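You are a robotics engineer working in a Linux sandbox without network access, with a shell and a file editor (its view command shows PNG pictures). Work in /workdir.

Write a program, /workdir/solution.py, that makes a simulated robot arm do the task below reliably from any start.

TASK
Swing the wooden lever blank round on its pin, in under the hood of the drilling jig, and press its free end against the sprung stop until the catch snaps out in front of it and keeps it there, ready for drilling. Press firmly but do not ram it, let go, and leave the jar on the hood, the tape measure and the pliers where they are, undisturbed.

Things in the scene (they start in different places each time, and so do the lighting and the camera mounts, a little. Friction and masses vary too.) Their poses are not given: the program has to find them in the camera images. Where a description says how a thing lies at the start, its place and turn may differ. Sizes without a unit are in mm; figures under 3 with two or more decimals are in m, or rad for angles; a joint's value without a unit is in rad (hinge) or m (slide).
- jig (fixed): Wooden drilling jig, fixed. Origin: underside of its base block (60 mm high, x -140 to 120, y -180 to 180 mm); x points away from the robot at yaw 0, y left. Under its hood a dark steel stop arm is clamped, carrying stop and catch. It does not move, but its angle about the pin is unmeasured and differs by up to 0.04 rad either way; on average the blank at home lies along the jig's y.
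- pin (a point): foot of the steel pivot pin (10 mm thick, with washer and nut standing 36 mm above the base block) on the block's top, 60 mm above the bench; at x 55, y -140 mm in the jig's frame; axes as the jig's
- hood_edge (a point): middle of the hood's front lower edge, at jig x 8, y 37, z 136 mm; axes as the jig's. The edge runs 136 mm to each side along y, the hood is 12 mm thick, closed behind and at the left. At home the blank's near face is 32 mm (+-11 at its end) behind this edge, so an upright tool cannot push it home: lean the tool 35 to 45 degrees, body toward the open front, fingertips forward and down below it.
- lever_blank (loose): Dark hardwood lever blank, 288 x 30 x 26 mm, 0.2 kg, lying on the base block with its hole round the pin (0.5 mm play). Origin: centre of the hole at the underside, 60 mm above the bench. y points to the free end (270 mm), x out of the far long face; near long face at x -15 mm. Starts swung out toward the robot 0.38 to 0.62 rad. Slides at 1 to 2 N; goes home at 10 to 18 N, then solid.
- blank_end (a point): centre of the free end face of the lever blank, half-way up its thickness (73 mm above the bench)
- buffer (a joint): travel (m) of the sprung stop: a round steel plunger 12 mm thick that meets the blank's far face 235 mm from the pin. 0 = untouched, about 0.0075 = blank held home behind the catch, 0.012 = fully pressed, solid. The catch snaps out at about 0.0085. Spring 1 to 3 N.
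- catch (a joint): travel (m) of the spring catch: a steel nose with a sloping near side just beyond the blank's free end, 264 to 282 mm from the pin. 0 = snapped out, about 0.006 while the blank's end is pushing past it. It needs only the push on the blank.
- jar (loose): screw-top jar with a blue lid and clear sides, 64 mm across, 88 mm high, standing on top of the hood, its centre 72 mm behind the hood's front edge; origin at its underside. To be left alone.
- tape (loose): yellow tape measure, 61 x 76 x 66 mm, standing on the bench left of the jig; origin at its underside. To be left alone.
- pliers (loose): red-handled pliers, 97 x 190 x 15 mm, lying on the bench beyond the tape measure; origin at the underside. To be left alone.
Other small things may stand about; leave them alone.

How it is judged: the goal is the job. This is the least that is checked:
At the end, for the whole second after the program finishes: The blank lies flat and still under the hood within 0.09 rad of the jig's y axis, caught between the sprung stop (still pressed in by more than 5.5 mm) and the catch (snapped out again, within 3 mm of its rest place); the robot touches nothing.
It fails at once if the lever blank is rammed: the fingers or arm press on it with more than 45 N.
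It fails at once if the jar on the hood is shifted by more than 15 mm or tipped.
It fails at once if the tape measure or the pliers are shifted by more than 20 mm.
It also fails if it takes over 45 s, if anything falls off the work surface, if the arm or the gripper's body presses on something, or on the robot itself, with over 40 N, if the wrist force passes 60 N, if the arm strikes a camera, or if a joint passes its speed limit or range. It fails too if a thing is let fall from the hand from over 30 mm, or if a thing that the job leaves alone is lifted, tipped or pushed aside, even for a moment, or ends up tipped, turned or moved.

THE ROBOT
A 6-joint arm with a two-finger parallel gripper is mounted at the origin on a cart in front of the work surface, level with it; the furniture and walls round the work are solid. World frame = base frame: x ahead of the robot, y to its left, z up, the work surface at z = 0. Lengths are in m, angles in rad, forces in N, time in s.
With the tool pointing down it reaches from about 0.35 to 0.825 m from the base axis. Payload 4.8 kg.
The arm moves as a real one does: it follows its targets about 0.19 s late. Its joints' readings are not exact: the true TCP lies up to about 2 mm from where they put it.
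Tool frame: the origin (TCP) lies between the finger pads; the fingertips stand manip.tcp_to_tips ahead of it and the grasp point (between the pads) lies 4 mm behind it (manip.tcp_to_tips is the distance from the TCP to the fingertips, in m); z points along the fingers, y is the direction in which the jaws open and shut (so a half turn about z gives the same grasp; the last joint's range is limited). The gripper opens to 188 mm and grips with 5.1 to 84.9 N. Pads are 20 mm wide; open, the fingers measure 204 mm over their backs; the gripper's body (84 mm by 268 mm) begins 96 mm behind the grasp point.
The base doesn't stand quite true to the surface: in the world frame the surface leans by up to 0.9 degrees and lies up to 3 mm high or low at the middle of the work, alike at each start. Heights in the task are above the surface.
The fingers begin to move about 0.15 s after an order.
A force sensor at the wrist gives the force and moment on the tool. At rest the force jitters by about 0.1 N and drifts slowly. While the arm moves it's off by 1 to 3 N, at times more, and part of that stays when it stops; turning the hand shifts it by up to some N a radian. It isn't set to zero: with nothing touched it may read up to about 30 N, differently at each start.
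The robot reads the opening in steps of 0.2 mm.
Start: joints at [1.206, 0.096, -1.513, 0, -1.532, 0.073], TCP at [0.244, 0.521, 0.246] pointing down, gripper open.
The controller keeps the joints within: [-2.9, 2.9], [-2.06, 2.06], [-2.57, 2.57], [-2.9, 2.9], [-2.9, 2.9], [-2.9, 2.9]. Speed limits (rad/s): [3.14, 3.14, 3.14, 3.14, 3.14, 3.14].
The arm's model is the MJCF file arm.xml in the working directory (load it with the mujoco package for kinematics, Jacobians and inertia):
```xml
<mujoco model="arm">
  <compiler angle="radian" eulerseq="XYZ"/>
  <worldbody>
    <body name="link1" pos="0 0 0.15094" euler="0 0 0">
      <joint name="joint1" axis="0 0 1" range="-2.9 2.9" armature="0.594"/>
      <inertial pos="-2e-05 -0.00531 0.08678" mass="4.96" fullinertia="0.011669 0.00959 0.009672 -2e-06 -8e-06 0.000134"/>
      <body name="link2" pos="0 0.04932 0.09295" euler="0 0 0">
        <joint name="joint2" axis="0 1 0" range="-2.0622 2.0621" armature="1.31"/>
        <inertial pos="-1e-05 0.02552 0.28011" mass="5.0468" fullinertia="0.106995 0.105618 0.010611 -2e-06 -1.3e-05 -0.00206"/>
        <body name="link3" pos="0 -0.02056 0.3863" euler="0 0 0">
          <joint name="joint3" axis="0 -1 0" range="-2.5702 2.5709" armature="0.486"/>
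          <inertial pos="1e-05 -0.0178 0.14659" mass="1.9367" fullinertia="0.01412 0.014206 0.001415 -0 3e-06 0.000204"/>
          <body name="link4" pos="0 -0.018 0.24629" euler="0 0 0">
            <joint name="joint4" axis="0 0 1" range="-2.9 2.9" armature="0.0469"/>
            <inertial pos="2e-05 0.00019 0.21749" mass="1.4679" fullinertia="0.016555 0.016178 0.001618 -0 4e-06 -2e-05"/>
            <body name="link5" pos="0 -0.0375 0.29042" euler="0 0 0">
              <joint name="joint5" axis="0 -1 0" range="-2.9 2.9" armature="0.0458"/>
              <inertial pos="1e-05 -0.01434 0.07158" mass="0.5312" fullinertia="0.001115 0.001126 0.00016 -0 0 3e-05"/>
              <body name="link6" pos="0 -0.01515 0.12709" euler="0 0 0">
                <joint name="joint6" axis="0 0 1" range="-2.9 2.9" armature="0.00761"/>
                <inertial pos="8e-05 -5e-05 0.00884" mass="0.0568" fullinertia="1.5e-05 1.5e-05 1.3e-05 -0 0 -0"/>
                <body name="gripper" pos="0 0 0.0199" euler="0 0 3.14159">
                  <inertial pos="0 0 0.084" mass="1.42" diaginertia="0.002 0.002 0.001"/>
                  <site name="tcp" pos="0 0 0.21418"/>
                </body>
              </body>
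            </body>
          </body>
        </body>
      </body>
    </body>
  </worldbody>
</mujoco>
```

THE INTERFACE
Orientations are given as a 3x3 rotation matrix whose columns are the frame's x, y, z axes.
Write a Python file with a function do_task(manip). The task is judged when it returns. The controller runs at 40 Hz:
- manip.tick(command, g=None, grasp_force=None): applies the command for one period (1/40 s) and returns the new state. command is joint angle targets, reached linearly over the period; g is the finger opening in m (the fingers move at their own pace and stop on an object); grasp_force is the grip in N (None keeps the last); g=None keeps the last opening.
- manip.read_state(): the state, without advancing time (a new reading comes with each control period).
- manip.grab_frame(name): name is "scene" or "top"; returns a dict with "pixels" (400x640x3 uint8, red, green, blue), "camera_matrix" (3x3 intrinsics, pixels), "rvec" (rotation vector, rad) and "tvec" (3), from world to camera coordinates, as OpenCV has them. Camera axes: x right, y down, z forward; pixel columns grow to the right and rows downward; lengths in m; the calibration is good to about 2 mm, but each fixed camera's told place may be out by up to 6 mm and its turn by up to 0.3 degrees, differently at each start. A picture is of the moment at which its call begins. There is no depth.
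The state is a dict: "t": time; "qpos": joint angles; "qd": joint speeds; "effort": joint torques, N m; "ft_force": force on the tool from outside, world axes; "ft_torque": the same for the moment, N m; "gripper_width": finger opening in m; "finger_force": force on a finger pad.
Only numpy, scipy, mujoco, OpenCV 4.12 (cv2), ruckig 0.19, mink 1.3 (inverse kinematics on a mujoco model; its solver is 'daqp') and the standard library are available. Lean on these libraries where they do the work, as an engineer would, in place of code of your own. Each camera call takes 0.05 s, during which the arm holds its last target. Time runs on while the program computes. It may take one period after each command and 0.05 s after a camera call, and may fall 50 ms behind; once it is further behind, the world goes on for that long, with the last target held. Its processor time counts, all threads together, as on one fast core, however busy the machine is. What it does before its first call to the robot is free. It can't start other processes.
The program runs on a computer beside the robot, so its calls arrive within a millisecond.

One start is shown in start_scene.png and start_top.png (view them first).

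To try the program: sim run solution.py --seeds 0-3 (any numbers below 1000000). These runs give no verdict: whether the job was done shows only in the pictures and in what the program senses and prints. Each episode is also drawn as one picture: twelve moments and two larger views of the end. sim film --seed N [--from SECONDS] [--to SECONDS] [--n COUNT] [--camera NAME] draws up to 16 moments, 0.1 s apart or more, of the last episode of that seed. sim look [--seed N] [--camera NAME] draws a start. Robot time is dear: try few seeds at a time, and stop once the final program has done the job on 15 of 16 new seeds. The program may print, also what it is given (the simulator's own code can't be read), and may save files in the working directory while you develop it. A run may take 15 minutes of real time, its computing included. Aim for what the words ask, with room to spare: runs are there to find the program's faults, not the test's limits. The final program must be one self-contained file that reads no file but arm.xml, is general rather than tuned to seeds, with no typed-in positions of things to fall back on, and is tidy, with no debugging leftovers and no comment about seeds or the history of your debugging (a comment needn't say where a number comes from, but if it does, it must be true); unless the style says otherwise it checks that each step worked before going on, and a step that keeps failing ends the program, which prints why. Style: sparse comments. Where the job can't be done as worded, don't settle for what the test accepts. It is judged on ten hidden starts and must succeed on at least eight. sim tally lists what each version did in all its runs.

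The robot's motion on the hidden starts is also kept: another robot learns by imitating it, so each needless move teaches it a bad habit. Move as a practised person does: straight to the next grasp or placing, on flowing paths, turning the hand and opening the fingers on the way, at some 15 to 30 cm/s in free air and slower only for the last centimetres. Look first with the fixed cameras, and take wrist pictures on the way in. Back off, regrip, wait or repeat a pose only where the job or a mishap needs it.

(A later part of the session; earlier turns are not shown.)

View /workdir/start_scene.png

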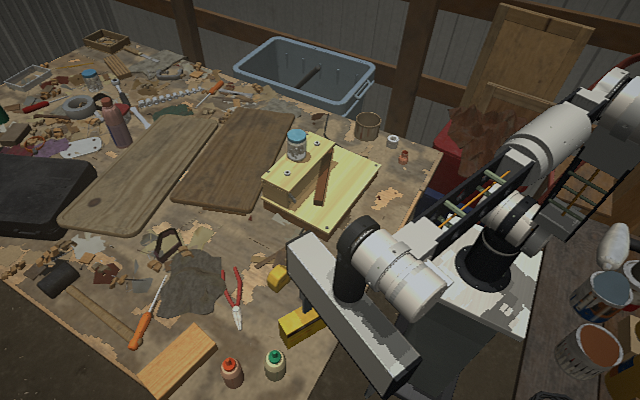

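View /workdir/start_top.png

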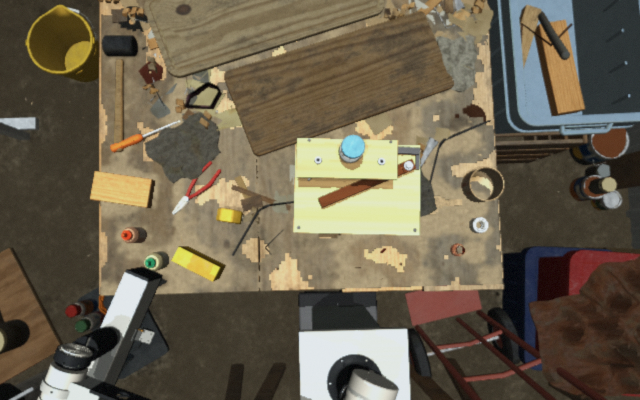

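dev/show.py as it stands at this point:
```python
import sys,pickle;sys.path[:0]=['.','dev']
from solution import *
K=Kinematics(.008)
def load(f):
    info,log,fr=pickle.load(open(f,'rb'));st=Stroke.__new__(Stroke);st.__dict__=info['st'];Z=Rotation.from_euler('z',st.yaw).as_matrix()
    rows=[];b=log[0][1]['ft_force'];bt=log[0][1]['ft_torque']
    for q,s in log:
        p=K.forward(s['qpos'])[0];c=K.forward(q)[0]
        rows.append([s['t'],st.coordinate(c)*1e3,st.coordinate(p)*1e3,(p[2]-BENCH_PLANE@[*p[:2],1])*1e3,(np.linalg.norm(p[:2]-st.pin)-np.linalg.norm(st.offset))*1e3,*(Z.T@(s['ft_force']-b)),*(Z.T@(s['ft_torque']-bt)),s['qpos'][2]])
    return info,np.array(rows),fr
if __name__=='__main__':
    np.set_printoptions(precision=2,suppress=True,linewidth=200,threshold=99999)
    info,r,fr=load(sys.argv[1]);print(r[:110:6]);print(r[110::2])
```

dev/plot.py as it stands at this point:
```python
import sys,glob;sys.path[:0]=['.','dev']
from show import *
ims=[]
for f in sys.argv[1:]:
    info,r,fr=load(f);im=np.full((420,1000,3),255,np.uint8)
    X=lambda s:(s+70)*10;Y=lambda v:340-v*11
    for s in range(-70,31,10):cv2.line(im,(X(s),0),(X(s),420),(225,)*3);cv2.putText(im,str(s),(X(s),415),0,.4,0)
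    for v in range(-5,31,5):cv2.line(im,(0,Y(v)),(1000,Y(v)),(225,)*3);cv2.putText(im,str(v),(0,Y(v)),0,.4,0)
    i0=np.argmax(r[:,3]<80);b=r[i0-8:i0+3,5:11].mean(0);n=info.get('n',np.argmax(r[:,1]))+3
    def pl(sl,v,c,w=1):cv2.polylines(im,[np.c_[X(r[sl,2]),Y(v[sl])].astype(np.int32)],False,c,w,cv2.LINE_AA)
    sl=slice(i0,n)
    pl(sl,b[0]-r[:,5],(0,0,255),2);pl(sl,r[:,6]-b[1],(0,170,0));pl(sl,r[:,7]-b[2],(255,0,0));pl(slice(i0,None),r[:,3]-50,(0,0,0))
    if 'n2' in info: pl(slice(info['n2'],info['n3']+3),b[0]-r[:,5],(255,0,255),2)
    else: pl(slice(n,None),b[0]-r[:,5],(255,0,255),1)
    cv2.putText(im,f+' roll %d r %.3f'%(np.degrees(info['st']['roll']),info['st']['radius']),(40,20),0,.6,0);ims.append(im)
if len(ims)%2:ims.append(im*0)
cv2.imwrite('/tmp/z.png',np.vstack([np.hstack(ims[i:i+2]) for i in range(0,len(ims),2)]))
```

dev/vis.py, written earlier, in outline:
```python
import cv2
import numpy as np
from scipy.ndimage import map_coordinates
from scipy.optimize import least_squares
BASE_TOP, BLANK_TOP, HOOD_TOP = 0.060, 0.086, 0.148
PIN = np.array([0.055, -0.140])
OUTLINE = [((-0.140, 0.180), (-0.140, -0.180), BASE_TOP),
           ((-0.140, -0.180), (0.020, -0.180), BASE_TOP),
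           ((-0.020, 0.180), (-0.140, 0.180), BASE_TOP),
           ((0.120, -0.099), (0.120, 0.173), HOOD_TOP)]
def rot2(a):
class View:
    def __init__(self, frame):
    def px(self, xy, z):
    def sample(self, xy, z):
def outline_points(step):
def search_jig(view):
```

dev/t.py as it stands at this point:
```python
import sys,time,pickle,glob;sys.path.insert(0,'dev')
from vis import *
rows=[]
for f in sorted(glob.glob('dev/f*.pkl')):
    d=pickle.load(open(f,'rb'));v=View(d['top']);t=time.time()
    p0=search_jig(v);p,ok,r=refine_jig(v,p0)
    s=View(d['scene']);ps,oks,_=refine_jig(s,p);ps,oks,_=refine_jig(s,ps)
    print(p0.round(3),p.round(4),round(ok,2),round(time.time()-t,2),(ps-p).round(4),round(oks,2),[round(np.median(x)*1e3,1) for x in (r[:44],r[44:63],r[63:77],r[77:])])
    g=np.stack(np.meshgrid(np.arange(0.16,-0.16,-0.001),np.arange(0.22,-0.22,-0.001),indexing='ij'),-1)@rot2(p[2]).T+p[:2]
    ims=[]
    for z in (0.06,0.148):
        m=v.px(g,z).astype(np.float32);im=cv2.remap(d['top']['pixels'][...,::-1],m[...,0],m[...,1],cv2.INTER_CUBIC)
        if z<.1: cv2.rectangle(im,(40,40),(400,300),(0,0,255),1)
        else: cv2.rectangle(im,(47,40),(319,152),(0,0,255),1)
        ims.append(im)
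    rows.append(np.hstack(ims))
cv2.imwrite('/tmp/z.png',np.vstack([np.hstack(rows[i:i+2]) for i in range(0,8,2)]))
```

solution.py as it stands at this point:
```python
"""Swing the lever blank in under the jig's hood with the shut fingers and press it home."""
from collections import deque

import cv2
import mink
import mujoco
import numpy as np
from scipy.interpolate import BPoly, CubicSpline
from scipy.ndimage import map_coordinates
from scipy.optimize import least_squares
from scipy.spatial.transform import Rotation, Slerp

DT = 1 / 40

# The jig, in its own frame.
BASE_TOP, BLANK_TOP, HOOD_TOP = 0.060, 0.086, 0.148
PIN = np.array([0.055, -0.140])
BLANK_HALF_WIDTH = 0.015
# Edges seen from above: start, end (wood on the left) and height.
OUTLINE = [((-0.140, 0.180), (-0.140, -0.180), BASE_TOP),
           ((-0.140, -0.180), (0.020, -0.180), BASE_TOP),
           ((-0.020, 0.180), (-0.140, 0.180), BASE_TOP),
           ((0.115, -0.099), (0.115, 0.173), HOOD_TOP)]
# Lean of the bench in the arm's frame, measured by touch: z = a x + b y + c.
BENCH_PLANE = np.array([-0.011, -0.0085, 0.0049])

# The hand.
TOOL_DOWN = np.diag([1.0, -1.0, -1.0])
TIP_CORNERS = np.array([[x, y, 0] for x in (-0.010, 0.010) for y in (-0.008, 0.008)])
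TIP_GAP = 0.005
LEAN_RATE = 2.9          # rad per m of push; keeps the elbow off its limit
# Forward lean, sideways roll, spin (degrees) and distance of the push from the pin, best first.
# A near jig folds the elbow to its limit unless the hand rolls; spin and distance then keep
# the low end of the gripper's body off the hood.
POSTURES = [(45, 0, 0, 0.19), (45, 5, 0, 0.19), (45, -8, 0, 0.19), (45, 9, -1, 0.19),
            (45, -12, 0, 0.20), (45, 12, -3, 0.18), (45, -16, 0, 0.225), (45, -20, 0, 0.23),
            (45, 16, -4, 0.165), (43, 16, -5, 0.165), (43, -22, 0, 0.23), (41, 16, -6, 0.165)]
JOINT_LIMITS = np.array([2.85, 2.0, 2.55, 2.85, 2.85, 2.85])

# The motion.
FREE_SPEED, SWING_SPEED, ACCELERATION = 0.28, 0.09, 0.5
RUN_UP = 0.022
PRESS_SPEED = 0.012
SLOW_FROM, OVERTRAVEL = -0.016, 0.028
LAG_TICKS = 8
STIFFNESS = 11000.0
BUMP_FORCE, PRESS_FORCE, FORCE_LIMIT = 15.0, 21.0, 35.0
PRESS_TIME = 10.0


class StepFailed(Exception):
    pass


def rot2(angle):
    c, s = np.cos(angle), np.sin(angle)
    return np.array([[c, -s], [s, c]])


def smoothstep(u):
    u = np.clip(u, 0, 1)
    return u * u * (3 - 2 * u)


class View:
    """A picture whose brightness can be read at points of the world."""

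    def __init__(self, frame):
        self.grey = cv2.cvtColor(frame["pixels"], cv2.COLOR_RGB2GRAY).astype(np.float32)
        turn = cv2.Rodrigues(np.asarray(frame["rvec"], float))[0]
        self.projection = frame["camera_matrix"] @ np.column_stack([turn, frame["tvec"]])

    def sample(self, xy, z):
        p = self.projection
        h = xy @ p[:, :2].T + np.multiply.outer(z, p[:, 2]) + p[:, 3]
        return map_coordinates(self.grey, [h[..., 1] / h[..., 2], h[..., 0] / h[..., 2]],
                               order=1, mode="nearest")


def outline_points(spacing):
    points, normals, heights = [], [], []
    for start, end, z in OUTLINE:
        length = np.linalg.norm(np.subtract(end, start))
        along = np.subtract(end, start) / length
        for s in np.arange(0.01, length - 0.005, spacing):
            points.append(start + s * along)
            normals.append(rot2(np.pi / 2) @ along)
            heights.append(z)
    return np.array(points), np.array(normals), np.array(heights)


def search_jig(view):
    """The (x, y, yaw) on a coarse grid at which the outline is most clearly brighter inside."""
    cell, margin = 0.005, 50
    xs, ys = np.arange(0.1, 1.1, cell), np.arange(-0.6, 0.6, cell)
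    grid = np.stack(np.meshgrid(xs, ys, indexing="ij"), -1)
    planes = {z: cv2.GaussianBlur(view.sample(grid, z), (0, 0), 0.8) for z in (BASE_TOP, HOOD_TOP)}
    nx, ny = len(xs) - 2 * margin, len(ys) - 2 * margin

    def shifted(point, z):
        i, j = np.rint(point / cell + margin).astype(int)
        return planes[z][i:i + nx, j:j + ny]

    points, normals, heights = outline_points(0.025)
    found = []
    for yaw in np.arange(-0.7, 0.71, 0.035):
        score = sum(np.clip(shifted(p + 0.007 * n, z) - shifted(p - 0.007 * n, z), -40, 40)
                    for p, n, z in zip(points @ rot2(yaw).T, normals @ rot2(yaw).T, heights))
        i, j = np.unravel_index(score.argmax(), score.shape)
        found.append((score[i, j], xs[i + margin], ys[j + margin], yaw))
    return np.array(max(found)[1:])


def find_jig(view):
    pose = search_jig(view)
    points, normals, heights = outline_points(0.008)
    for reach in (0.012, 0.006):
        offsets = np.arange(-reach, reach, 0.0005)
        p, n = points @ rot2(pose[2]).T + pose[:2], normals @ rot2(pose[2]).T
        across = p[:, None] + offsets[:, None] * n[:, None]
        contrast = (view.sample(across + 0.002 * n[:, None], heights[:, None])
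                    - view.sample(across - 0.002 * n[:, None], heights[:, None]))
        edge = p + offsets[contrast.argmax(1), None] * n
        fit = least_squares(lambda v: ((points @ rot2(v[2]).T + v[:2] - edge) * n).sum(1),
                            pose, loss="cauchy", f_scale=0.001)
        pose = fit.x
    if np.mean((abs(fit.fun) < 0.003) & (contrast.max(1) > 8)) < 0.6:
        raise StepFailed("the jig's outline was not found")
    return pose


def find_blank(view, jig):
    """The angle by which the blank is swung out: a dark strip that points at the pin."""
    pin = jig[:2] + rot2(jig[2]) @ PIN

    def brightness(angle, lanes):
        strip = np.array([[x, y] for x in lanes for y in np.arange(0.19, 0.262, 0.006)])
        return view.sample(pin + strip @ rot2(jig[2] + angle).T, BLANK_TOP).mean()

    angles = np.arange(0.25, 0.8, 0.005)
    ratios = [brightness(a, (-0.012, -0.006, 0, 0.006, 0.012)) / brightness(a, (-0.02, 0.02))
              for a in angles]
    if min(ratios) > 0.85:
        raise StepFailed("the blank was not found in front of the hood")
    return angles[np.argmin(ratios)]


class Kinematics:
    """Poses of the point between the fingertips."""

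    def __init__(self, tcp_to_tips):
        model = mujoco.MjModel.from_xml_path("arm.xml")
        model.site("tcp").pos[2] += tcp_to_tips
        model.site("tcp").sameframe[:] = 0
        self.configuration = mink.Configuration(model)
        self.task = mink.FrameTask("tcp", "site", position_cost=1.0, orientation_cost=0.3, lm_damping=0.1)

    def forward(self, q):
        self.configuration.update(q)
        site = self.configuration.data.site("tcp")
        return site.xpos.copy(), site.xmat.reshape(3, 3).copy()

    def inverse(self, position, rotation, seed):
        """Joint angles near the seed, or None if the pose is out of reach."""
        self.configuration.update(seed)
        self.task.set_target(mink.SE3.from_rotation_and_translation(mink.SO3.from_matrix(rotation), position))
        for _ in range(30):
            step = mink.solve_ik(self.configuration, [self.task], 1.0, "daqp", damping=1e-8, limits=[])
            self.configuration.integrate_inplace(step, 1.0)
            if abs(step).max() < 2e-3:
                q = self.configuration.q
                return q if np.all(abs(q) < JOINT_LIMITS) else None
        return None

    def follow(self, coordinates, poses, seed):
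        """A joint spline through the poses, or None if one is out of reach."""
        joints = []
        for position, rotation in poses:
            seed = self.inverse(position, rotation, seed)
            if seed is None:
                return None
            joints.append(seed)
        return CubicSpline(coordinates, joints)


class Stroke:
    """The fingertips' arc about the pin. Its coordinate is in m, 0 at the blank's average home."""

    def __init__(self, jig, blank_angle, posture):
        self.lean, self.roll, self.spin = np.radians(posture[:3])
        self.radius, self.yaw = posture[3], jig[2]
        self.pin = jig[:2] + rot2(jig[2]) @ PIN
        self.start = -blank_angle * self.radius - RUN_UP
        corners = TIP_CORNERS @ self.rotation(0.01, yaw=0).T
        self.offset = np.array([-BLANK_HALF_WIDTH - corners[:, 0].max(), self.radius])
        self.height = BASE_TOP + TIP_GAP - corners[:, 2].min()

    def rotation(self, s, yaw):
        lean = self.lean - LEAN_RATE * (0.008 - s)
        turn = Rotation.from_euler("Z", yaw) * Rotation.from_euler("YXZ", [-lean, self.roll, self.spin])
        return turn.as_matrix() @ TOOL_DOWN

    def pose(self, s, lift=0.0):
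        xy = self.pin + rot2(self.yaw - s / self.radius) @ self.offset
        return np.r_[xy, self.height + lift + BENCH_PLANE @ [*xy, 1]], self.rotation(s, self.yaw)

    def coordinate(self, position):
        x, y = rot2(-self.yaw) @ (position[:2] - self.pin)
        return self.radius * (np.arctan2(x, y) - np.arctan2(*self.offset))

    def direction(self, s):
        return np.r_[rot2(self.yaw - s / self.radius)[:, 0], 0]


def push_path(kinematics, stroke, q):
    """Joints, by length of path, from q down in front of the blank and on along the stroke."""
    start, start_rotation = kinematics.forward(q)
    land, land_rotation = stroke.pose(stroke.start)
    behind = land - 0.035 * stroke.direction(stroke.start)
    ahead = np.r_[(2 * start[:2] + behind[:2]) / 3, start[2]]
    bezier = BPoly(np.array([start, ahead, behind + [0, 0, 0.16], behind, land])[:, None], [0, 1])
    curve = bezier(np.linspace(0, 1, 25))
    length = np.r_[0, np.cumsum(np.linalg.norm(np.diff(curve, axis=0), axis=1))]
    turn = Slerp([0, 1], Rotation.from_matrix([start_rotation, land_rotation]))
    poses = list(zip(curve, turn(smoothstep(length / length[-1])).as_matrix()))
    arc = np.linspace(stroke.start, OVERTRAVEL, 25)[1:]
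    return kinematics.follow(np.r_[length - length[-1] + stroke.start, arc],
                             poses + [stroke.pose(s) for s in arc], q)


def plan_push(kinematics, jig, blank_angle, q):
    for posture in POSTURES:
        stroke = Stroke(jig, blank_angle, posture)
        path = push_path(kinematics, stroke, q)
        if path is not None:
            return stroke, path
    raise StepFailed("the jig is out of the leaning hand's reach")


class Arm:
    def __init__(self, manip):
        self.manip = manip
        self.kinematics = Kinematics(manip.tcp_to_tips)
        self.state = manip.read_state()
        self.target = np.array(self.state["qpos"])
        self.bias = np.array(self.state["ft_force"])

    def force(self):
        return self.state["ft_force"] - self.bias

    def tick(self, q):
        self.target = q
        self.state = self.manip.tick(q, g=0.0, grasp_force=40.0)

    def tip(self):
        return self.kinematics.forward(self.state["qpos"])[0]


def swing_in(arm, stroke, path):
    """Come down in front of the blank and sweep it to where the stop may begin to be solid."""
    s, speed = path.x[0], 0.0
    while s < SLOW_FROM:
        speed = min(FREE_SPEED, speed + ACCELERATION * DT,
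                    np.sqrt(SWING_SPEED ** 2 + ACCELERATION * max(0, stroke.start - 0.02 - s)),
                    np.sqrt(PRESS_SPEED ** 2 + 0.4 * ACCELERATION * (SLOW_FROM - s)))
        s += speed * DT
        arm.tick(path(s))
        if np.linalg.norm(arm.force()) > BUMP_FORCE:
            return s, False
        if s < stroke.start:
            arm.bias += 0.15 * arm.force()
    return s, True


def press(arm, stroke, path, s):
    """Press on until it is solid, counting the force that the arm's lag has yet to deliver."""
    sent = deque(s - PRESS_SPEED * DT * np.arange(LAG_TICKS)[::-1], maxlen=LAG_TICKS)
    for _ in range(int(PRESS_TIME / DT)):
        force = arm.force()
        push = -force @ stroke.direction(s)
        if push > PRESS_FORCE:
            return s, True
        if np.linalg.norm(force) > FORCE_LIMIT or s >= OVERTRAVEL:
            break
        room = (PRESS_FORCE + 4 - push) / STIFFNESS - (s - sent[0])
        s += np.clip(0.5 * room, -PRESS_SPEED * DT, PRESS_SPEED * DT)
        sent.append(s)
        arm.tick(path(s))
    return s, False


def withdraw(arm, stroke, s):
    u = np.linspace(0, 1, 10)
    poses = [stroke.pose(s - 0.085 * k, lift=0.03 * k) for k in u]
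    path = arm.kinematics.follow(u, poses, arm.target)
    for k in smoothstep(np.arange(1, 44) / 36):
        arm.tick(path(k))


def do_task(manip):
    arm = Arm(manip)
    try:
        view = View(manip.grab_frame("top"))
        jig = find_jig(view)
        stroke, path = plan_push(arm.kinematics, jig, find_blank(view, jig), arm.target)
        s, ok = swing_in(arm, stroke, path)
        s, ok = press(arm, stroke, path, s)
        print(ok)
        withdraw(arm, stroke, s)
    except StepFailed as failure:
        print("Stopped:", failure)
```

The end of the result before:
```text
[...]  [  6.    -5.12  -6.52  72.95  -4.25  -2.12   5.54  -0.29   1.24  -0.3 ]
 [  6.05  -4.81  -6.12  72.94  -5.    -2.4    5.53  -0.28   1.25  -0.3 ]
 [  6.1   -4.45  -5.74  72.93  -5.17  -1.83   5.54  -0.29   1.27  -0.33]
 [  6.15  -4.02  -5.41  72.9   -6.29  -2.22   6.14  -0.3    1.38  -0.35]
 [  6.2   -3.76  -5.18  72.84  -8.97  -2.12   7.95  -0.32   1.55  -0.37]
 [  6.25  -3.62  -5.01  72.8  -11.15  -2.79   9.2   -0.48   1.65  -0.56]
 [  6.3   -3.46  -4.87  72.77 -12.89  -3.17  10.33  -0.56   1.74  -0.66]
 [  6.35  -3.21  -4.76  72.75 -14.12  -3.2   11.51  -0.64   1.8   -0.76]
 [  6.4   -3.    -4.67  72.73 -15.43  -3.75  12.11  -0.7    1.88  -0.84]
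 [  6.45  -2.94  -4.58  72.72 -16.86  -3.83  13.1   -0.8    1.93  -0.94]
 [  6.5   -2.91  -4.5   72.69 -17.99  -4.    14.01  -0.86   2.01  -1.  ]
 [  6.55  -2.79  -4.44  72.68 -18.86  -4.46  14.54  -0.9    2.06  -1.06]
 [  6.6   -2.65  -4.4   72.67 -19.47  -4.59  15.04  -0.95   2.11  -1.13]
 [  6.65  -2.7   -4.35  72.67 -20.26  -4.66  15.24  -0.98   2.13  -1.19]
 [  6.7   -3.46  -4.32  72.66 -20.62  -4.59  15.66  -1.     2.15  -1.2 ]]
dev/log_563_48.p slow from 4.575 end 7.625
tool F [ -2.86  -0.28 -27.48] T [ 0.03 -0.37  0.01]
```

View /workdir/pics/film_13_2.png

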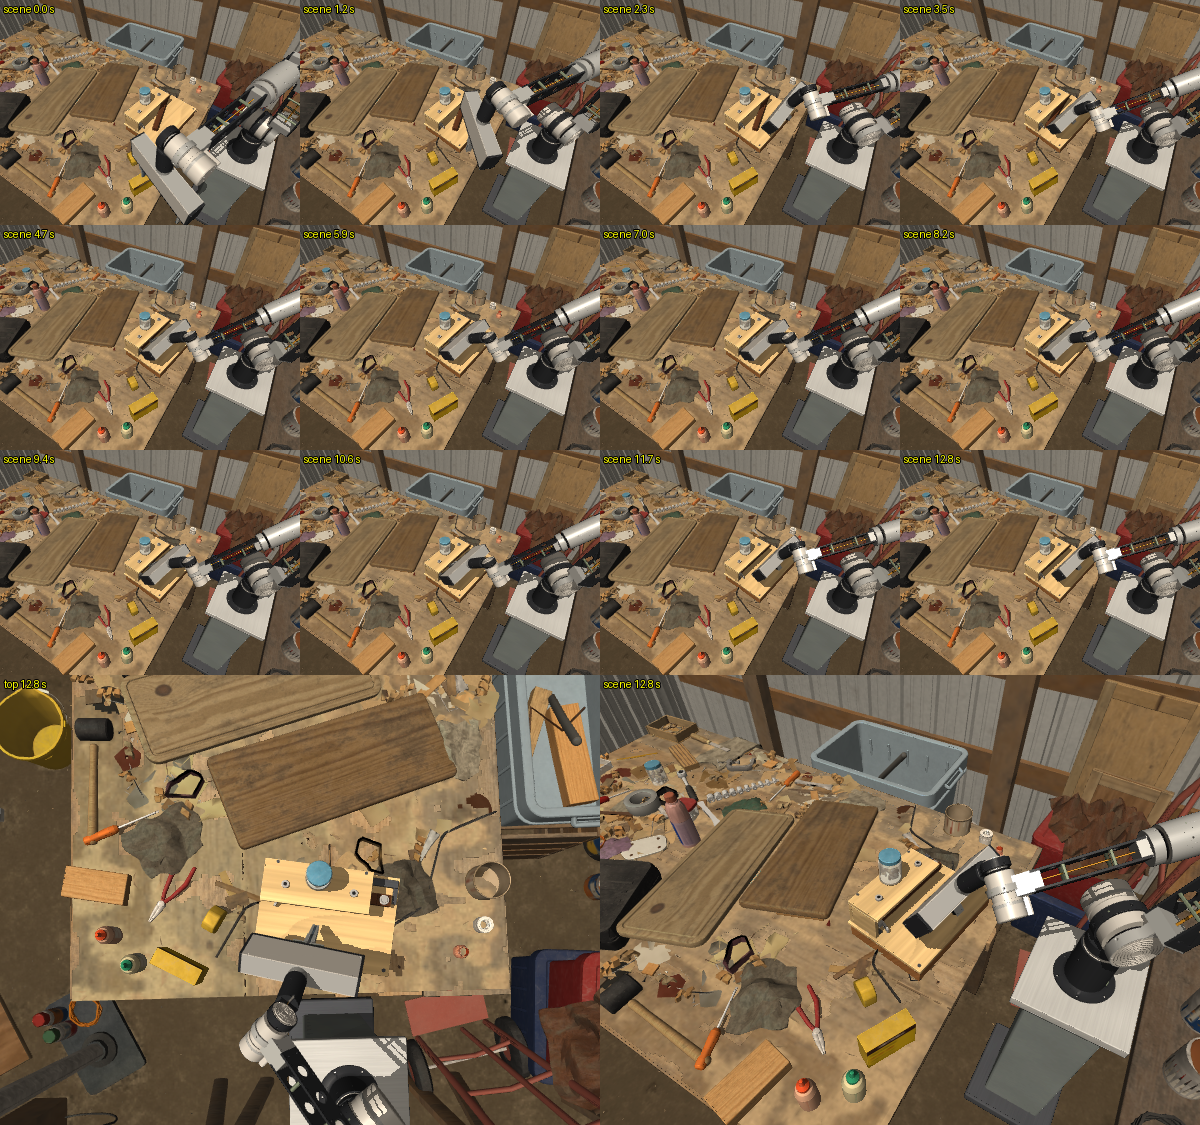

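```bash
cd /workdir; python - <<'E'
s=open('solution.py').read()
a=s.index('def swing_in')
s=s[:a]+'''def swing_in(arm, stroke, path):
    """Come down in front of the blank and sweep it to where the stop may begin to be solid."""
    s, speed = path.x[0], 0.0
    while s < SLOW_FROM:
        speed = min(FREE_SPEED, speed + ACCELERATION * DT,
                    np.sqrt(SWING_SPEED ** 2 + ACCELERATION * max(0, stroke.start - 0.02 - s)),
                    np.sqrt(PRESS_SPEED ** 2 + 0.4 * ACCELERATION * (SLOW_FROM - s)))
        s += speed * DT
        arm.tick(path(s))
        if np.linalg.norm(arm.force()) > BUMP_FORCE:
            if s > SLOW_FROM - 0.005:
                break
            arm.glide(lambda k: path(max(path.x[0], s - 0.06 * k)), 0.6)
            raise StepFailed("the hand met something before the blank was near the stop")
        if s < stroke.start:
            arm.bias += 0.15 * arm.force()
    return s


def press(arm, stroke, path, s):
    """Press on firmly, counting the force that the arm's lag has yet to deliver.

    Returns the last coordinate sent and rows of (coordinate reached, pushing force)."""
    sent = deque(s - PRESS_SPEED * DT * np.arange(LAG_TICKS)[::-1], maxlen=LAG_TICKS)
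    felt = []
    for _ in range(int(PRESS_TIME / DT)):
        push = -arm.force() @ stroke.direction(s)
        felt.append((stroke.coordinate(arm.tip()), push))
        if push > PRESS_FORCE or np.linalg.norm(arm.force()) > FORCE_LIMIT or s >= OVERTRAVEL:
            break
        room = (PRESS_AIM - push) / STIFFNESS - (s - sent[0])
        s += np.clip(0.5 * room, -PRESS_SPEED * DT, PRESS_SPEED * DT)
        sent.append(s)
        arm.tick(path(s))
    return s, np.array(felt)


def mean_push(felt, start, end):
    """Mean force over a stretch, measured from the deepest point of the press."""
    depth = felt[:, 0] - felt[-1, 0]
    forces = felt[(depth >= start) & (depth < end), 1]
    return forces.mean() if len(forces) else np.nan


def catch_snapped(felt):
    """The catch stops rubbing on the blank as it snaps out: a drop against the rising spring."""
    return any(mean_push(felt, x - 0.001, x) - mean_push(felt, x, x + 0.001) > SNAP_DROP
               for x in np.arange(-0.007, -0.003, 0.0002))


def blank_was_held(felt):
    """A caught blank is not met again until the last millimetres of the stop's travel."""
    return mean_push(felt, -0.010, -0.007) < 1.0 < mean_push(felt, -0.004, -0.002)


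def draw_back(arm, stroke, s, distance, lift, duration):
    u = np.linspace(0, 1, 10)
    path = arm.kinematics.follow(u, [stroke.pose(s - distance * k, lift(k)) for k in u], arm.target)
    if path is None:
        raise StepFailed("the way back out is beyond the arm's reach")
    arm.glide(path, duration)
    return s - distance


def latch(arm, stroke, path, s):
    """Press the blank home, again if the catch was not felt, and take the hand away."""
    for attempt in range(PRESS_TRIES):
        if attempt:
            s = draw_back(arm, stroke, s, 0.018, lambda k: 0.004 * np.sin(np.pi * k), 0.6)
            arm.bias += arm.force()
        s, felt = press(arm, stroke, path, s)
        solid = felt[-1, 1] > PRESS_FORCE
        caught = solid and (catch_snapped(felt) or (attempt > 0 and blank_was_held(felt)))
        if caught:
            break
    draw_back(arm, stroke, s, 0.085, lambda k: 0.03 * k, 0.9)
    if not caught:
        raise StepFailed("the catch was not felt to take the blank" if solid
                         else "the blank could not be pressed solid against the stop")


def do_task(manip):
    arm = Arm(manip)
    try:
        jig, blank_angle = look(manip)
        stroke, path = plan_push(arm.kinematics, jig, blank_angle, arm.target)
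        s = swing_in(arm, stroke, path)
        latch(arm, stroke, path, s)
        print("The blank is home behind the catch.")
    except StepFailed as failure:
        print("Stopped:", failure)
'''
s=s.replace('''class Kinematics:''','''def look(manip, tries=3):
    for tries_left in reversed(range(tries)):
        view = View(manip.grab_frame("top"))
        try:
            jig = find_jig(view)
            return jig, find_blank(view, jig)
        except StepFailed:
            if not tries_left:
                raise


class Kinematics:''')
s=s.replace('''grasp_force=40.0)
''','''grasp_force=20.0)

    def glide(self, path, duration):
        """Run through path(0..1) and let the arm catch up."""
        ticks = round(duration / DT)
        for k in smoothstep(np.arange(1, ticks + LAG_TICKS) / ticks):
            self.tick(path(k))
''')
a=s.index('PRESS_SPEED = ');b=s.index('class StepFailed')
s=s[:a]+'''SLOW_FROM, OVERTRAVEL = -0.016, 0.028    # the stop turns solid between these on the stroke
PRESS_SPEED, PRESS_TIME, PRESS_TRIES = 0.010, 8.0, 3
LAG_TICKS = 8

# Forces.
STIFFNESS = 11000.0      # N/m, of the arm against the solid stop
BUMP_FORCE, PRESS_FORCE, PRESS_AIM, FORCE_LIMIT = 15.0, 21.0, 27.0, 36.0
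SNAP_DROP = 0.3


'''+s[b:]
open('solution.py','w').write(s)
E
cat > dev/off2.py <<'E'
import sys,glob;sys.path[:0]=['.','dev']
from show import *
import solution as S
def snap(felt,lo=-.007,hi=-.003): return np.nanmax([mean_push(felt,x-.001,x)-mean_push(felt,x,x+.001) for x in np.arange(lo,hi,.0002)])
for f in sorted(glob.glob('dev/log_*')):
    info,r,fr=load(f);i0=np.argmax((r[:,1]>-16)&(r[:,3]<80));felt=np.c_[r[:,2]/1e3,-r[:,5]]
    print(f,'snap',snap(felt[i0:info['n']]),'elsewhere',snap(felt[i0:info['n']],-.012,-.0075),end=' ')
    p=felt[info['n2']:info['n3']+4].copy();p[:,1]-=p[0,1];print('held',blank_was_held(p))
q0=np.array([1.206,0.096,-1.513,0,-1.532,0.073]);rng=np.random.default_rng(0);bad=0;ps={}
for i in range(200):
    j=rng.uniform([.46,-.06,-.22],[.59,.06,.22])
    try: st,P=plan_push(K,j,rng.uniform(.36,.64),q0)
    except StepFailed: print('noplan',j);continue
    k=tuple(np.degrees([st.lean,st.roll]).round().tolist());ps[k]=ps.get(k,0)+1
    for s in(-.012,.004,.02,.028):
      for d,l in((.085,lambda k:.03*k),(.018,lambda k:.004*np.sin(np.pi*k))):
        if K.follow(np.linspace(0,1,10),[st.pose(s-d*k,l(k)) for k in np.linspace(0,1,10)],P(s)) is None: print('back',j,s,d,P(P.x)[:,2].min())
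print(ps)
for f in sorted(glob.glob('dev/f*.pkl')):
    fr=pickle.load(open(f,'rb'))['top'];j0=find_jig(View(fr));a0=find_blank(View(fr),j0);o=[]
    for g,n in((.4,4),(1.3,4),(1.6,2)):
        v=View(dict(fr,pixels=np.clip(fr['pixels']*g+rng.normal(0,n,fr['pixels'].shape),0,255).astype(np.uint8)))
        try: j=find_jig(v);o.append((np.r_[j-j0,find_blank(v,j)-a0]*1e3).round().tolist())
        except StepFailed as e:o.append(str(e))
    print(o)
E
python dev/off2.py
```

```text
dev/log_489_40.p snap 1.0323097162668544 elsewhere -0.15269337772179137 held True
dev/log_521_56.p snap 1.1136678048208544 elsewhere 0.028928459207763435 held True
dev/log_563_48.p snap 0.6062332456949244 elsewhere 0.2276921258168576 held True
{(45.0, 0.0): 109, (45.0, 5.0): 21, (45.0, 12.0): 12, (45.0, -16.0): 12, (45.0, -8.0): 15, (45.0, 16.0): 8, (45.0, 9.0): 12, (45.0, -20.0): 6, (45.0, -12.0): 1, (43.0, 16.0): 4}
[[-0.0, -0.0, 1.0, 0.0], [-1.0, -0.0, -2.0, 0.0], "the jig's outline was not found"]
["the jig's outline was not found", [-0.0, -0.0, 1.0, -5.0], "the jig's outline was not found"]
[[-0.0, -0.0, -1.0, 0.0], [-0.0, -1.0, -3.0, 0.0], "the jig's outline was not found"]
[[-0.0, 0.0, -1.0, 0.0], [-0.0, 0.0, 2.0, -5.0], "the jig's outline was not found"]
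[[-0.0, 0.0, -0.0, 0.0], [-1.0, -0.0, -3.0, -5.0], "the jig's outline was not found"]
[[0.0, 0.0, 1.0, 0.0], [-0.0, -0.0, -1.0, 0.0], [-1.0, -1.0, -4.0, -5.0]]
[[-0.0, -0.0, 0.0, 0.0], [-1.0, -1.0, -1.0, -5.0], "the jig's outline was not found"]
[[-0.0, 0.0, -0.0, 0.0], [-0.0, -0.0, -1.0, 0.0], [-1.0, -1.0, -4.0, -5.0]]
```

```bash
cd /workdir; sed -i 's/(contrast.max(1) > 8)) < 0.6/(contrast.max(1) > 5)) < 0.55/' solution.py
cat > dev/probe.txt <<'E'

def latch(arm,stroke,path,s):
    s,felt=press(arm,stroke,path,s);_info['n']=len(arm.manip.log)
    print('snap',catch_snapped(felt),felt[-1])
    s=draw_back(arm, stroke, s, 0.018, lambda k: 0.004 * np.sin(np.pi * k), 0.6);arm.bias+=arm.force()
    _info['n2']=len(arm.manip.log)
    s,felt=press(arm,stroke,path,s);_info['n3']=len(arm.manip.log)
    print('held',blank_was_held(felt),'snap again',catch_snapped(felt))
    draw_back(arm, stroke, s, 0.085, lambda k: 0.03 * k, 0.9)
E
cat solution.py dev/wrap.txt dev/probe.txt > dev/probed.py; mkdir -p dev/old; mv dev/log_* dev/old; sim run dev/probed.py --seeds 3,5,6,7; python dev/plot.py dev/log_*; python dev/off2.py | head -4
```

View /tmp/z.png

```text
seed 3: ran (12.3 s, 0.05 s of it while the program computed)
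  peaks (forces smoothed over 0.04 s; joint_speed as a share of its limit): {'wrist_N': 29.54, 'joint_speed': 0.33}
  printed:
    jig [ 0.469 -0.011  0.034] 0.42 [45. 16.] 0.165
    snap True [4.91950230e-03 2.16930369e+01]
    held True snap again True
    The blank is home behind the catch.
seed 5: ran (12.15 s)
  peaks (forces smoothed over 0.04 s; joint_speed as a share of its limit): {'wrist_N': 28.57, 'joint_speed': 0.38}
  printed:
    jig [ 0.562  0.022 -0.088] 0.4 [45.  0.] 0.19
    snap True [6.11124143e-03 2.11553680e+01]
    held True snap again False
    The blank is home behind the catch.
seed 6: ran (12.15 s)
  peaks (forces smoothed over 0.04 s; joint_speed as a share of its limit): {'wrist_N': 29.33, 'joint_speed': 0.25}
  printed:
    jig [ 0.548 -0.051 -0.047] 0.47 [45.  0.] 0.19
    snap False [4.28325374e-03 2.11622342e+01]
    held True snap again False
    The blank is home behind the catch.
seed 7: ran (12.2 s)
  peaks (forces smoothed over 0.04 s; joint_speed as a share of its limit): {'wrist_N': 28.82, 'joint_speed': 0.36}
  printed:
    jig [ 0.554  0.036 -0.105] 0.58 [45.  0.] 0.19
    snap True [3.77632875e-03 2.19595451e+01]
    held True snap again False
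    The blank is home behind the catch.
seed 3 drawn, picture: /workdir/pics/film_17_3.png
seed 5 drawn, picture: /workdir/pics/film_17_5.png
seed 6 drawn, picture: /workdir/pics/film_17_6.png
seed 7 drawn, picture: /workdir/pics/film_17_7.png
4 run
dev/log_468_42.p snap 0.783709308382404 elsewhere 0.1800968082630634 held True
dev/log_547_46.p snap 0.1433133327314562 elsewhere 0.38384499516046994 held True
dev/log_554_58.p snap 0.9244413886693303 elsewhere 0.3611904143276896 held True
dev/log_562_39.p snap 0.7492131415895988 elsewhere -0.05672666294253048 held True
```

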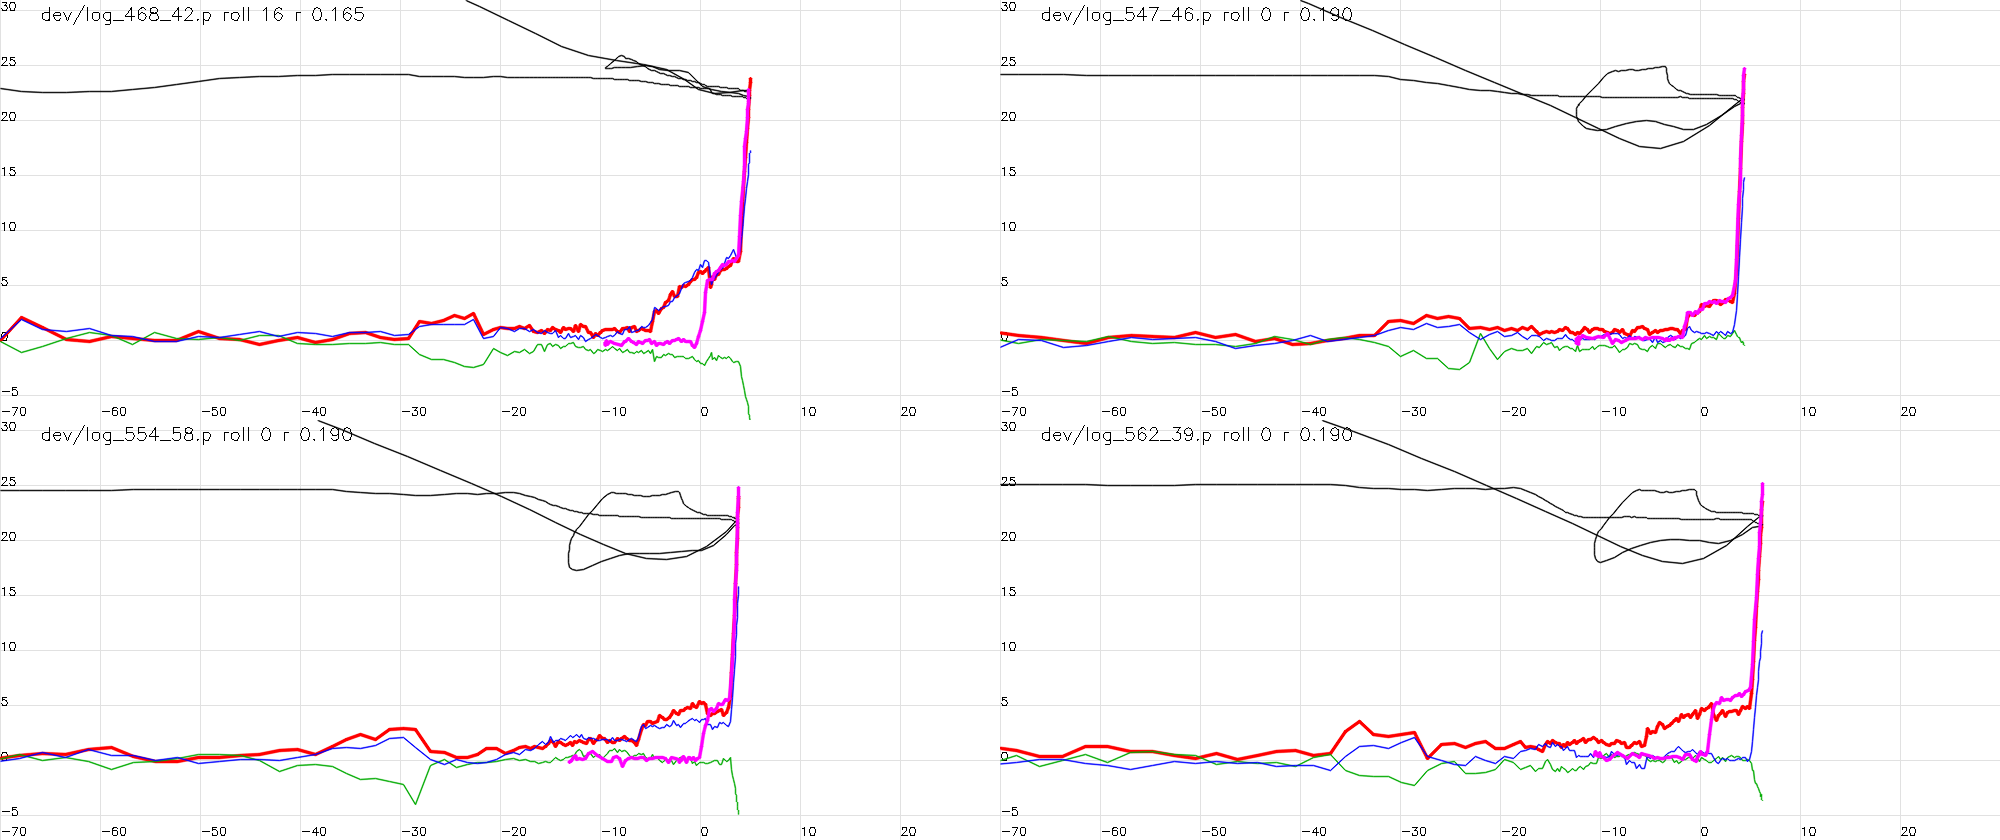

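```bash
cd /workdir; cat > dev/m3.py <<'E'
import sys,glob;sys.path[:0]=['.','dev']
from show import *
np.set_printoptions(precision=2,suppress=True,linewidth=220,threshold=99999)
for f in sorted(glob.glob('dev/log_*')+glob.glob('dev/old/log*')):
    info,r,fr=load(f);log=pickle.load(open(f,'rb'))[1];n=info.get('n',np.argmax(r[:,1]))
    i=np.argmax((r[:,2]>r[n,2]-2.2)&(r[:,3]<80));m=lambda k,a,b:np.mean([l[1][k] for l in log[a:b]],0)
    F=m('ft_force',n-2,n+2)-m('ft_force',i-3,i+1);T=m('ft_torque',n-2,n+2)-m('ft_torque',i-3,i+1);p,R=K.forward(log[n][1]['qpos'])
    F,T=R.T@F,R.T@T;Mt=T-np.cross([0,0,.222],F)
    print(f,'s',r[n,2].round(1),'z',r[n,3].round(1),'F',F,'M about tip',Mt,'x at tip plane',(-Mt[1]/F[2]*1e3).round(1),'y',(Mt[0]/F[2]*1e3).round(1),log[n][1]['qpos'])
    if '547' in f: print(r[n-50:n+4:2][:,[0,1,2,3,5,6,7,8,9,10]])
E
python dev/m3.py; sim film --seed 6 --from 6.5 --to 7.3 --n 2
```

```text
dev/log_468_42.p s 5.0 z 71.9 F [ -4.59   0.57 -18.63] M about tip [0.01 0.15 0.04] x at tip plane 7.9 y -0.3 [-0.26 -0.55 -2.53  0.85 -0.66 -0.9 ]
dev/log_547_46.p s 4.3 z 71.5 F [ -4.28   0.54 -21.75] M about tip [-0.1   0.06  0.03] x at tip plane 2.9 y 4.5 [ 0.14 -0.36 -2.51 -0.53 -0.26  0.65]
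[[  5.72  -4.77  -6.52  72.06  -0.46  -0.94   0.61  -0.11   1.03  -0.18]
 [  5.78  -4.27  -6.02  72.06  -0.84  -1.42   0.64  -0.11   1.06  -0.19]
 [  5.83  -3.77  -5.51  72.07  -0.78  -1.54   0.3   -0.13   1.03  -0.18]
 [  5.88  -3.27  -5.    72.06  -0.24  -1.3    0.46  -0.1    1.04  -0.19]
 [  5.92  -2.77  -4.5   72.07  -0.61  -1.37   0.62  -0.12   1.05  -0.19]
 [  5.97  -2.27  -3.99  72.07  -0.61  -0.96   0.23  -0.1    1.04  -0.2 ]
 [  6.03  -1.77  -3.48  72.08  -0.67  -1.3    0.21  -0.09   1.07  -0.19]
 [  6.08  -1.27  -2.97  72.08  -0.73  -1.02   0.68  -0.12   1.04  -0.18]
 [  6.12  -0.77  -2.47  72.08  -0.7   -1.34   0.31  -0.12   1.04  -0.2 ]
 [  6.17  -0.27  -1.95  72.09  -0.32  -1.2    0.4   -0.11   1.05  -0.2 ]
 [  6.22   0.23  -1.46  72.08  -0.69  -1.38   0.72  -0.14   1.07  -0.21]
 [  6.28   0.73  -1.08  71.98  -2.05  -1.47   1.55  -0.13   1.14  -0.21]
 [  6.33   1.22  -0.57  71.99  -1.98  -0.86   1.01  -0.08   1.19  -0.14]
 [  6.38   1.71  -0.07  71.99  -2.29  -0.5    0.95  -0.     1.23  -0.08]
 [  6.42   2.17   0.43  71.98  -2.75  -0.26   0.92   0.05   1.27  -0.05]
 [  6.47   2.65   0.92  71.97  -2.79  -0.29   0.91   0.09   1.29  -0.02]
 [  6.53   3.13   1.39  71.95  -3.34  -0.38   0.7    0.06   1.31  -0.04]
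 [  6.58   3.6    1.85  71.94  -3.09  -0.06   0.91   0.07   1.32  -0.01]
 [  6.62   4.08   2.32  71.93  -3.17  -0.54   0.93   0.08   1.34  -0.01]
 [  6.67   4.54   2.78  71.92  -3.43  -0.19   1.07   0.06   1.38  -0.04]
 [  6.72   5.01   3.24  71.91  -3.09  -0.07   1.03   0.07   1.37  -0.02]
 [  6.78   5.46   3.6   71.82  -6.03  -0.15   3.02   0.05   1.55  -0.03]
 [  6.83   5.67   3.86  71.7  -10.74  -0.41   6.04   0.02   1.75  -0.08]
 [  6.88   5.73   4.07  71.6  -15.29  -0.67   9.44  -0.02   1.94  -0.12]
 [  6.92   5.8    4.23  71.54 -19.38  -0.8   12.41  -0.05   2.12  -0.14]
 [  6.97   5.77   4.33  71.5  -22.15  -0.91  14.01  -0.07   2.25  -0.2 ]
 [  7.03   5.08   4.4   71.48 -23.89  -1.14  15.05  -0.08   2.31  -0.19]]
dev/log_554_58.p s 3.8 z 71.6 F [ -4.84   4.46 -21.13] M about tip [-0.07  0.14  0.07] x at tip plane 6.6 y 3.1 [ 0.36 -0.27 -2.47 -1.   -0.39  1.31]
dev/log_562_39.p s 6.2 z 71.4 F [ -4.68   3.67 -19.74] M about tip [-0.07  0.11  0.03] x at tip plane 5.4 y 3.3 [ 0.31 -0.25 -2.47 -1.   -0.34  1.26]
dev/old/log_489_40.p s 1.2 z 72.3 F [ -4.84   8.04 -18.34] M about tip [-0.15  0.13  0.07] x at tip plane 6.9 y 8.2 [ 0.62 -0.31 -2.51 -1.04 -0.75  1.57]
dev/old/log_521_56.p s -4.4 z 72.7 F [ -4.85   4.76 -17.62] M about tip [-0.01  0.15  0.03] x at tip plane 8.8 y 0.7 [ 0.36 -0.33 -2.51 -1.   -0.6   1.36]
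dev/old/log_563_48.p s 8.3 z 71.0 F [ -2.65  -0.5  -20.37] M about tip [-0.04  0.16 -0.01] x at tip plane 7.6 y 2.1 [ 0.13 -0.32 -2.43  0.14 -0.25 -0.17]
picture: /workdir/pics/part_0_6.png
```

```bash
cd /workdir; cat > dev/z.py <<'E'
import sys,glob;sys.path[:0]=['.','dev']
from show import *
import vis
rows=[]
for f,g in (('dev/log_547_46.p','dev/f05*'),('dev/log_562_39.p','dev/f06*')):
    info,r,fr=load(f);d=pickle.load(open(glob.glob(g)[0],'rb'));j=info['jig'];ims=[]
    for F,pt,w in ((d['top'],[0,0],75),(fr[0],[0,0],75),(d['scene'],[0,.08],45),(fr[1],[0,.08],45)):
        c=vis.View(F).px(j[:2]+rot2(j[2])@pt,.08).astype(int)
        ims.append(cv2.resize(F['pixels'][c[1]-w:c[1]+w,c[0]-w:c[0]+w,::-1],(500,500),interpolation=cv2.INTER_CUBIC))
    rows.append(np.hstack(ims))
cv2.imwrite('/tmp/z.png',np.vstack(rows))
E
python dev/z.py
```

View /tmp/z.png

View /workdir/pics/part_0_6.png

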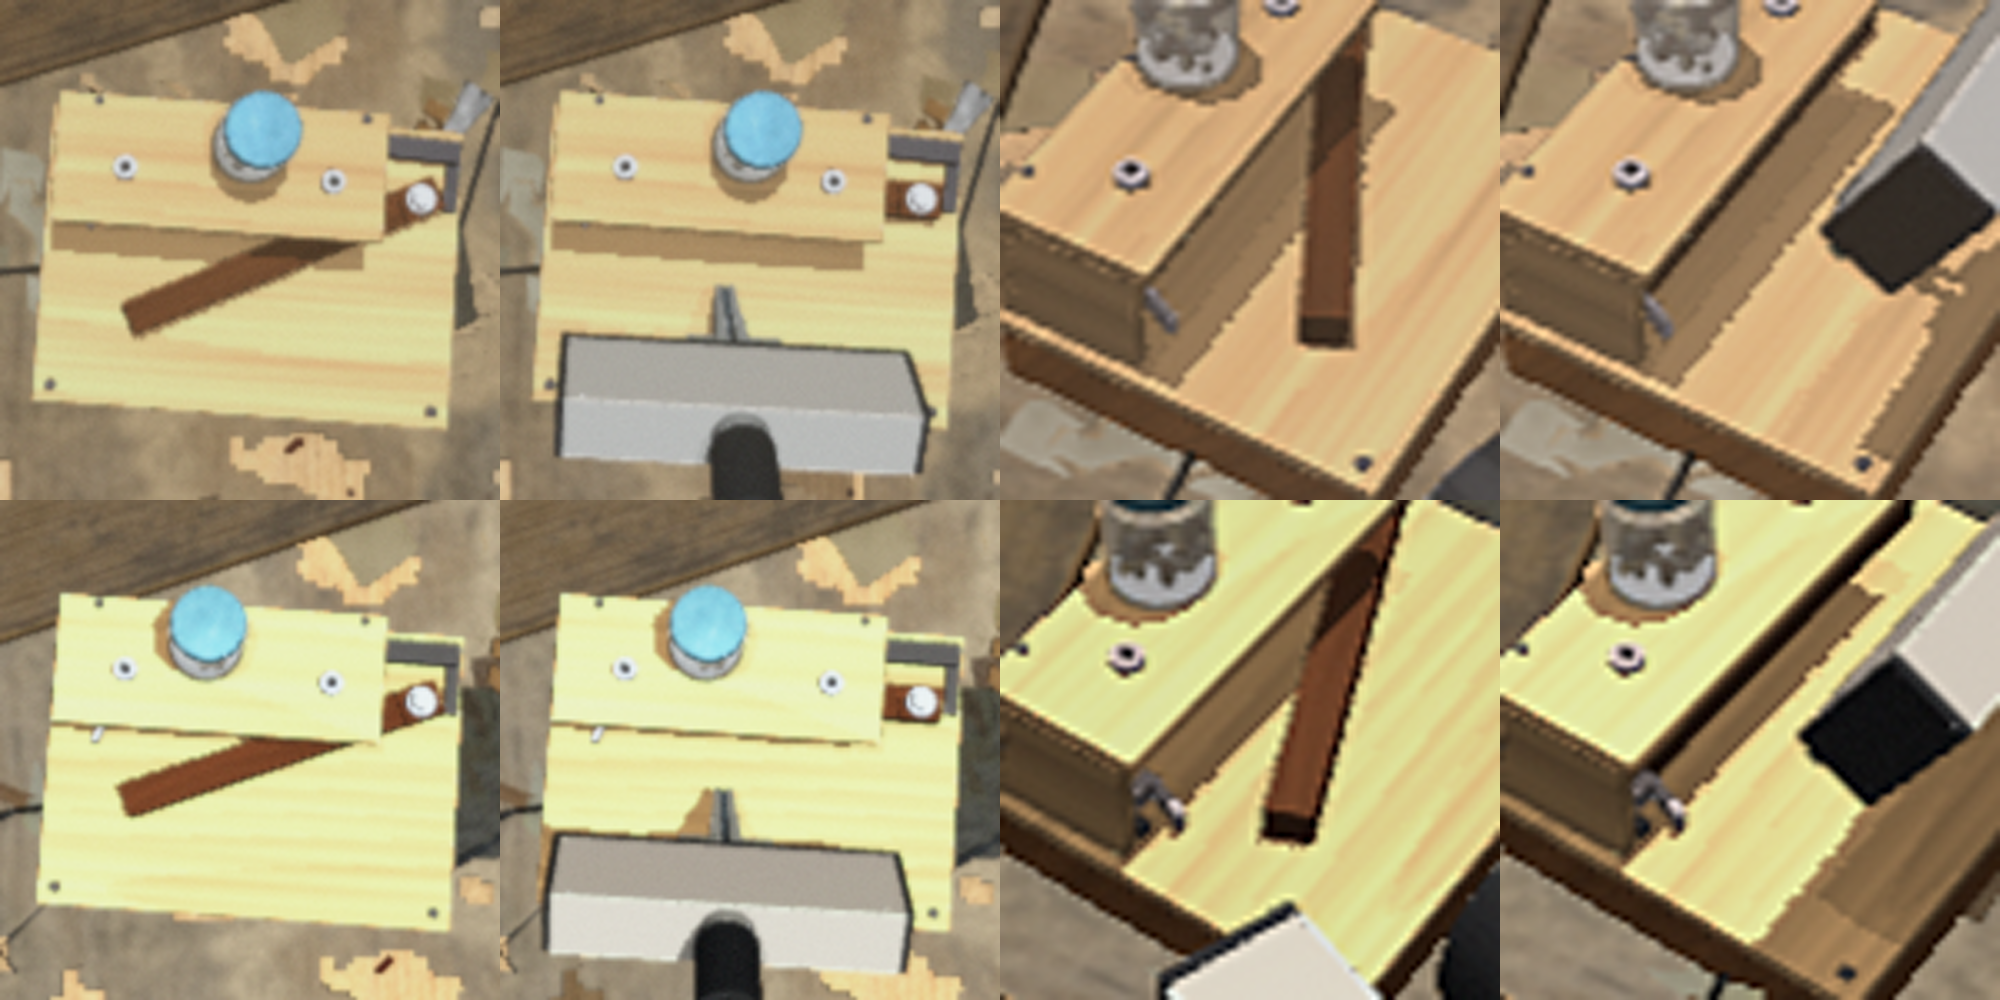

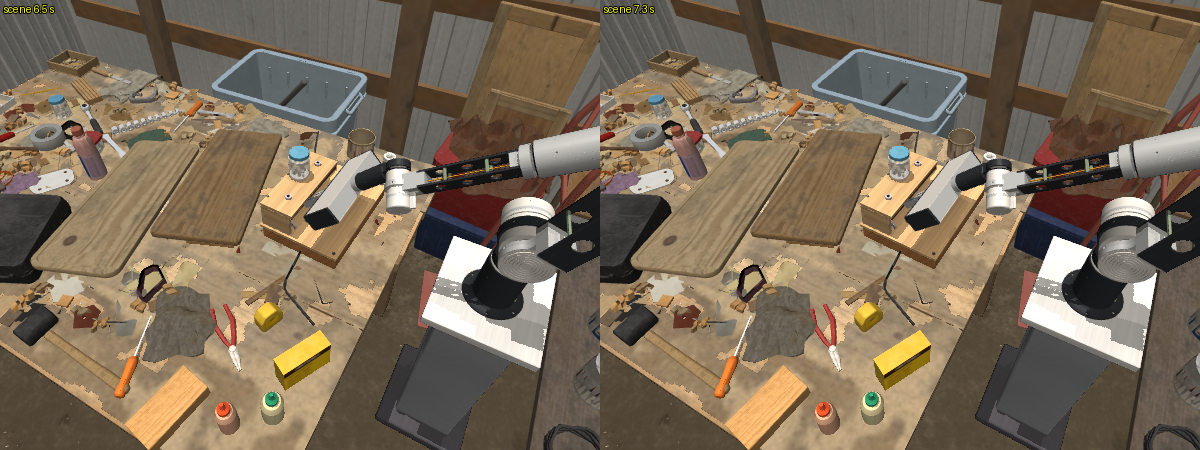

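```bash
cd /workdir; cat > dev/exp.txt <<'E'

def latch(arm,stroke,path,s):
    np.set_printoptions(precision=2,suppress=True,linewidth=200)
    def rep(tag,st,felt):
        L=arm.manip.log;m=lambda k,a,b:np.mean([l[1][k] for l in L[a:b]],0);n=len(L)
        i=n-len(felt)+np.argmax(felt[:,0]>felt[-1,0]-.0022)
        F=m('ft_force',n-3,n)-m('ft_force',i-3,i+1);T=m('ft_torque',n-3,n)-m('ft_torque',i-3,i+1);R=arm.kinematics.forward(L[-1][1]['qpos'])[1]
        F,T=R.T@F,R.T@T
        print(tag,'angle mrad',round(felt[-1,0]/st.radius*1e3,1),'z',arm.tip()[2].round(4),'F',F,'M',T-np.cross([0,0,.222],F),np.array([mean_push(felt,x,x+.001) for x in np.arange(-.014,0,.001)]))
    s,felt=press(arm,stroke,path,s);rep('base',stroke,felt)
    for post in ((52,0,0,.19),(45,0,0,.15),(50,0,0,.225)):
        s=draw_back(arm, stroke, s, 0.025, lambda k: 0.012*k, 0.5)
        stroke=Stroke(_info['jig'],.3,post);u=np.linspace(-.02,.03,12);path=arm.kinematics.follow(u,[stroke.pose(x) for x in u],arm.target)
        a=arm.target;arm.glide(lambda k:a+(path(-.016)-a)*k,.9);arm.bias+=arm.force()
        s,felt=press(arm,stroke,path,-.016);rep(post,stroke,felt)
    draw_back(arm, stroke, s, 0.085, lambda k: 0.03 * k, 0.9)
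E
cat solution.py dev/wrap.txt dev/exp.txt | sed 's/2.55, 2.85/2.56, 2.85/; s#dev/log_#dev/exp_#' > dev/exp.py; sim run dev/exp.py --seeds 6
```

```text
seed 6: stopped at 7.62 s: the program stopped with an error, or used up its computing time (7.62 s)
  peaks (forces smoothed over 0.04 s; joint_speed as a share of its limit): {'wrist_N': 27.46, 'joint_speed': 0.2}
  printed:
    Traceback (most recent call last):
      File "/workdir/dev/exp.py", line 379, in do_task
        w=_M(m);_do(w)
                ~~~^^^
      File "/workdir/dev/exp.py", line 365, in do_task
        latch(arm, stroke, path, s)
        ~~~~~^^^^^^^^^^^^^^^^^^^^^^
      File "/workdir/dev/exp.py", line 395, in latch
        a=arm.target;arm.glide(lambda k:a+(path(-.016)-a)*k,.9);arm.bias+=arm.force()
                     ~~~~~~~~~^^^^^^^^^^^^^^^^^^^^^^^^^^^^^^^^^
      File "/workdir/dev/exp.py", line 272, in glide
        self.tick(path(k))
                  ~~~~^^^
      File "/workdir/dev/exp.py", line 395, in <lambda>
        a=arm.target;arm.glide(lambda k:a+(path(-.016)-a)*k,.9);arm.bias+=arm.force()
                                           ~~~~^^^^^^^
    TypeError: 'NoneType' object is not callable
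    jig [ 0.548 -0.051 -0.047] 0.47 [45.  0.] 0.19
    base angle mrad 22.5 z 0.07 F [ -3.67   0.51 -19.33] M [-0.07  0.01  0.01] [ 0.79  0.96  0.66  1.14  0.88  0.91  1.05  0.97  1.78  2.68  3.2   3.52  3.62 12.18]
seed 6 drawn, picture: /workdir/pics/film_18_6.png
1 run
```

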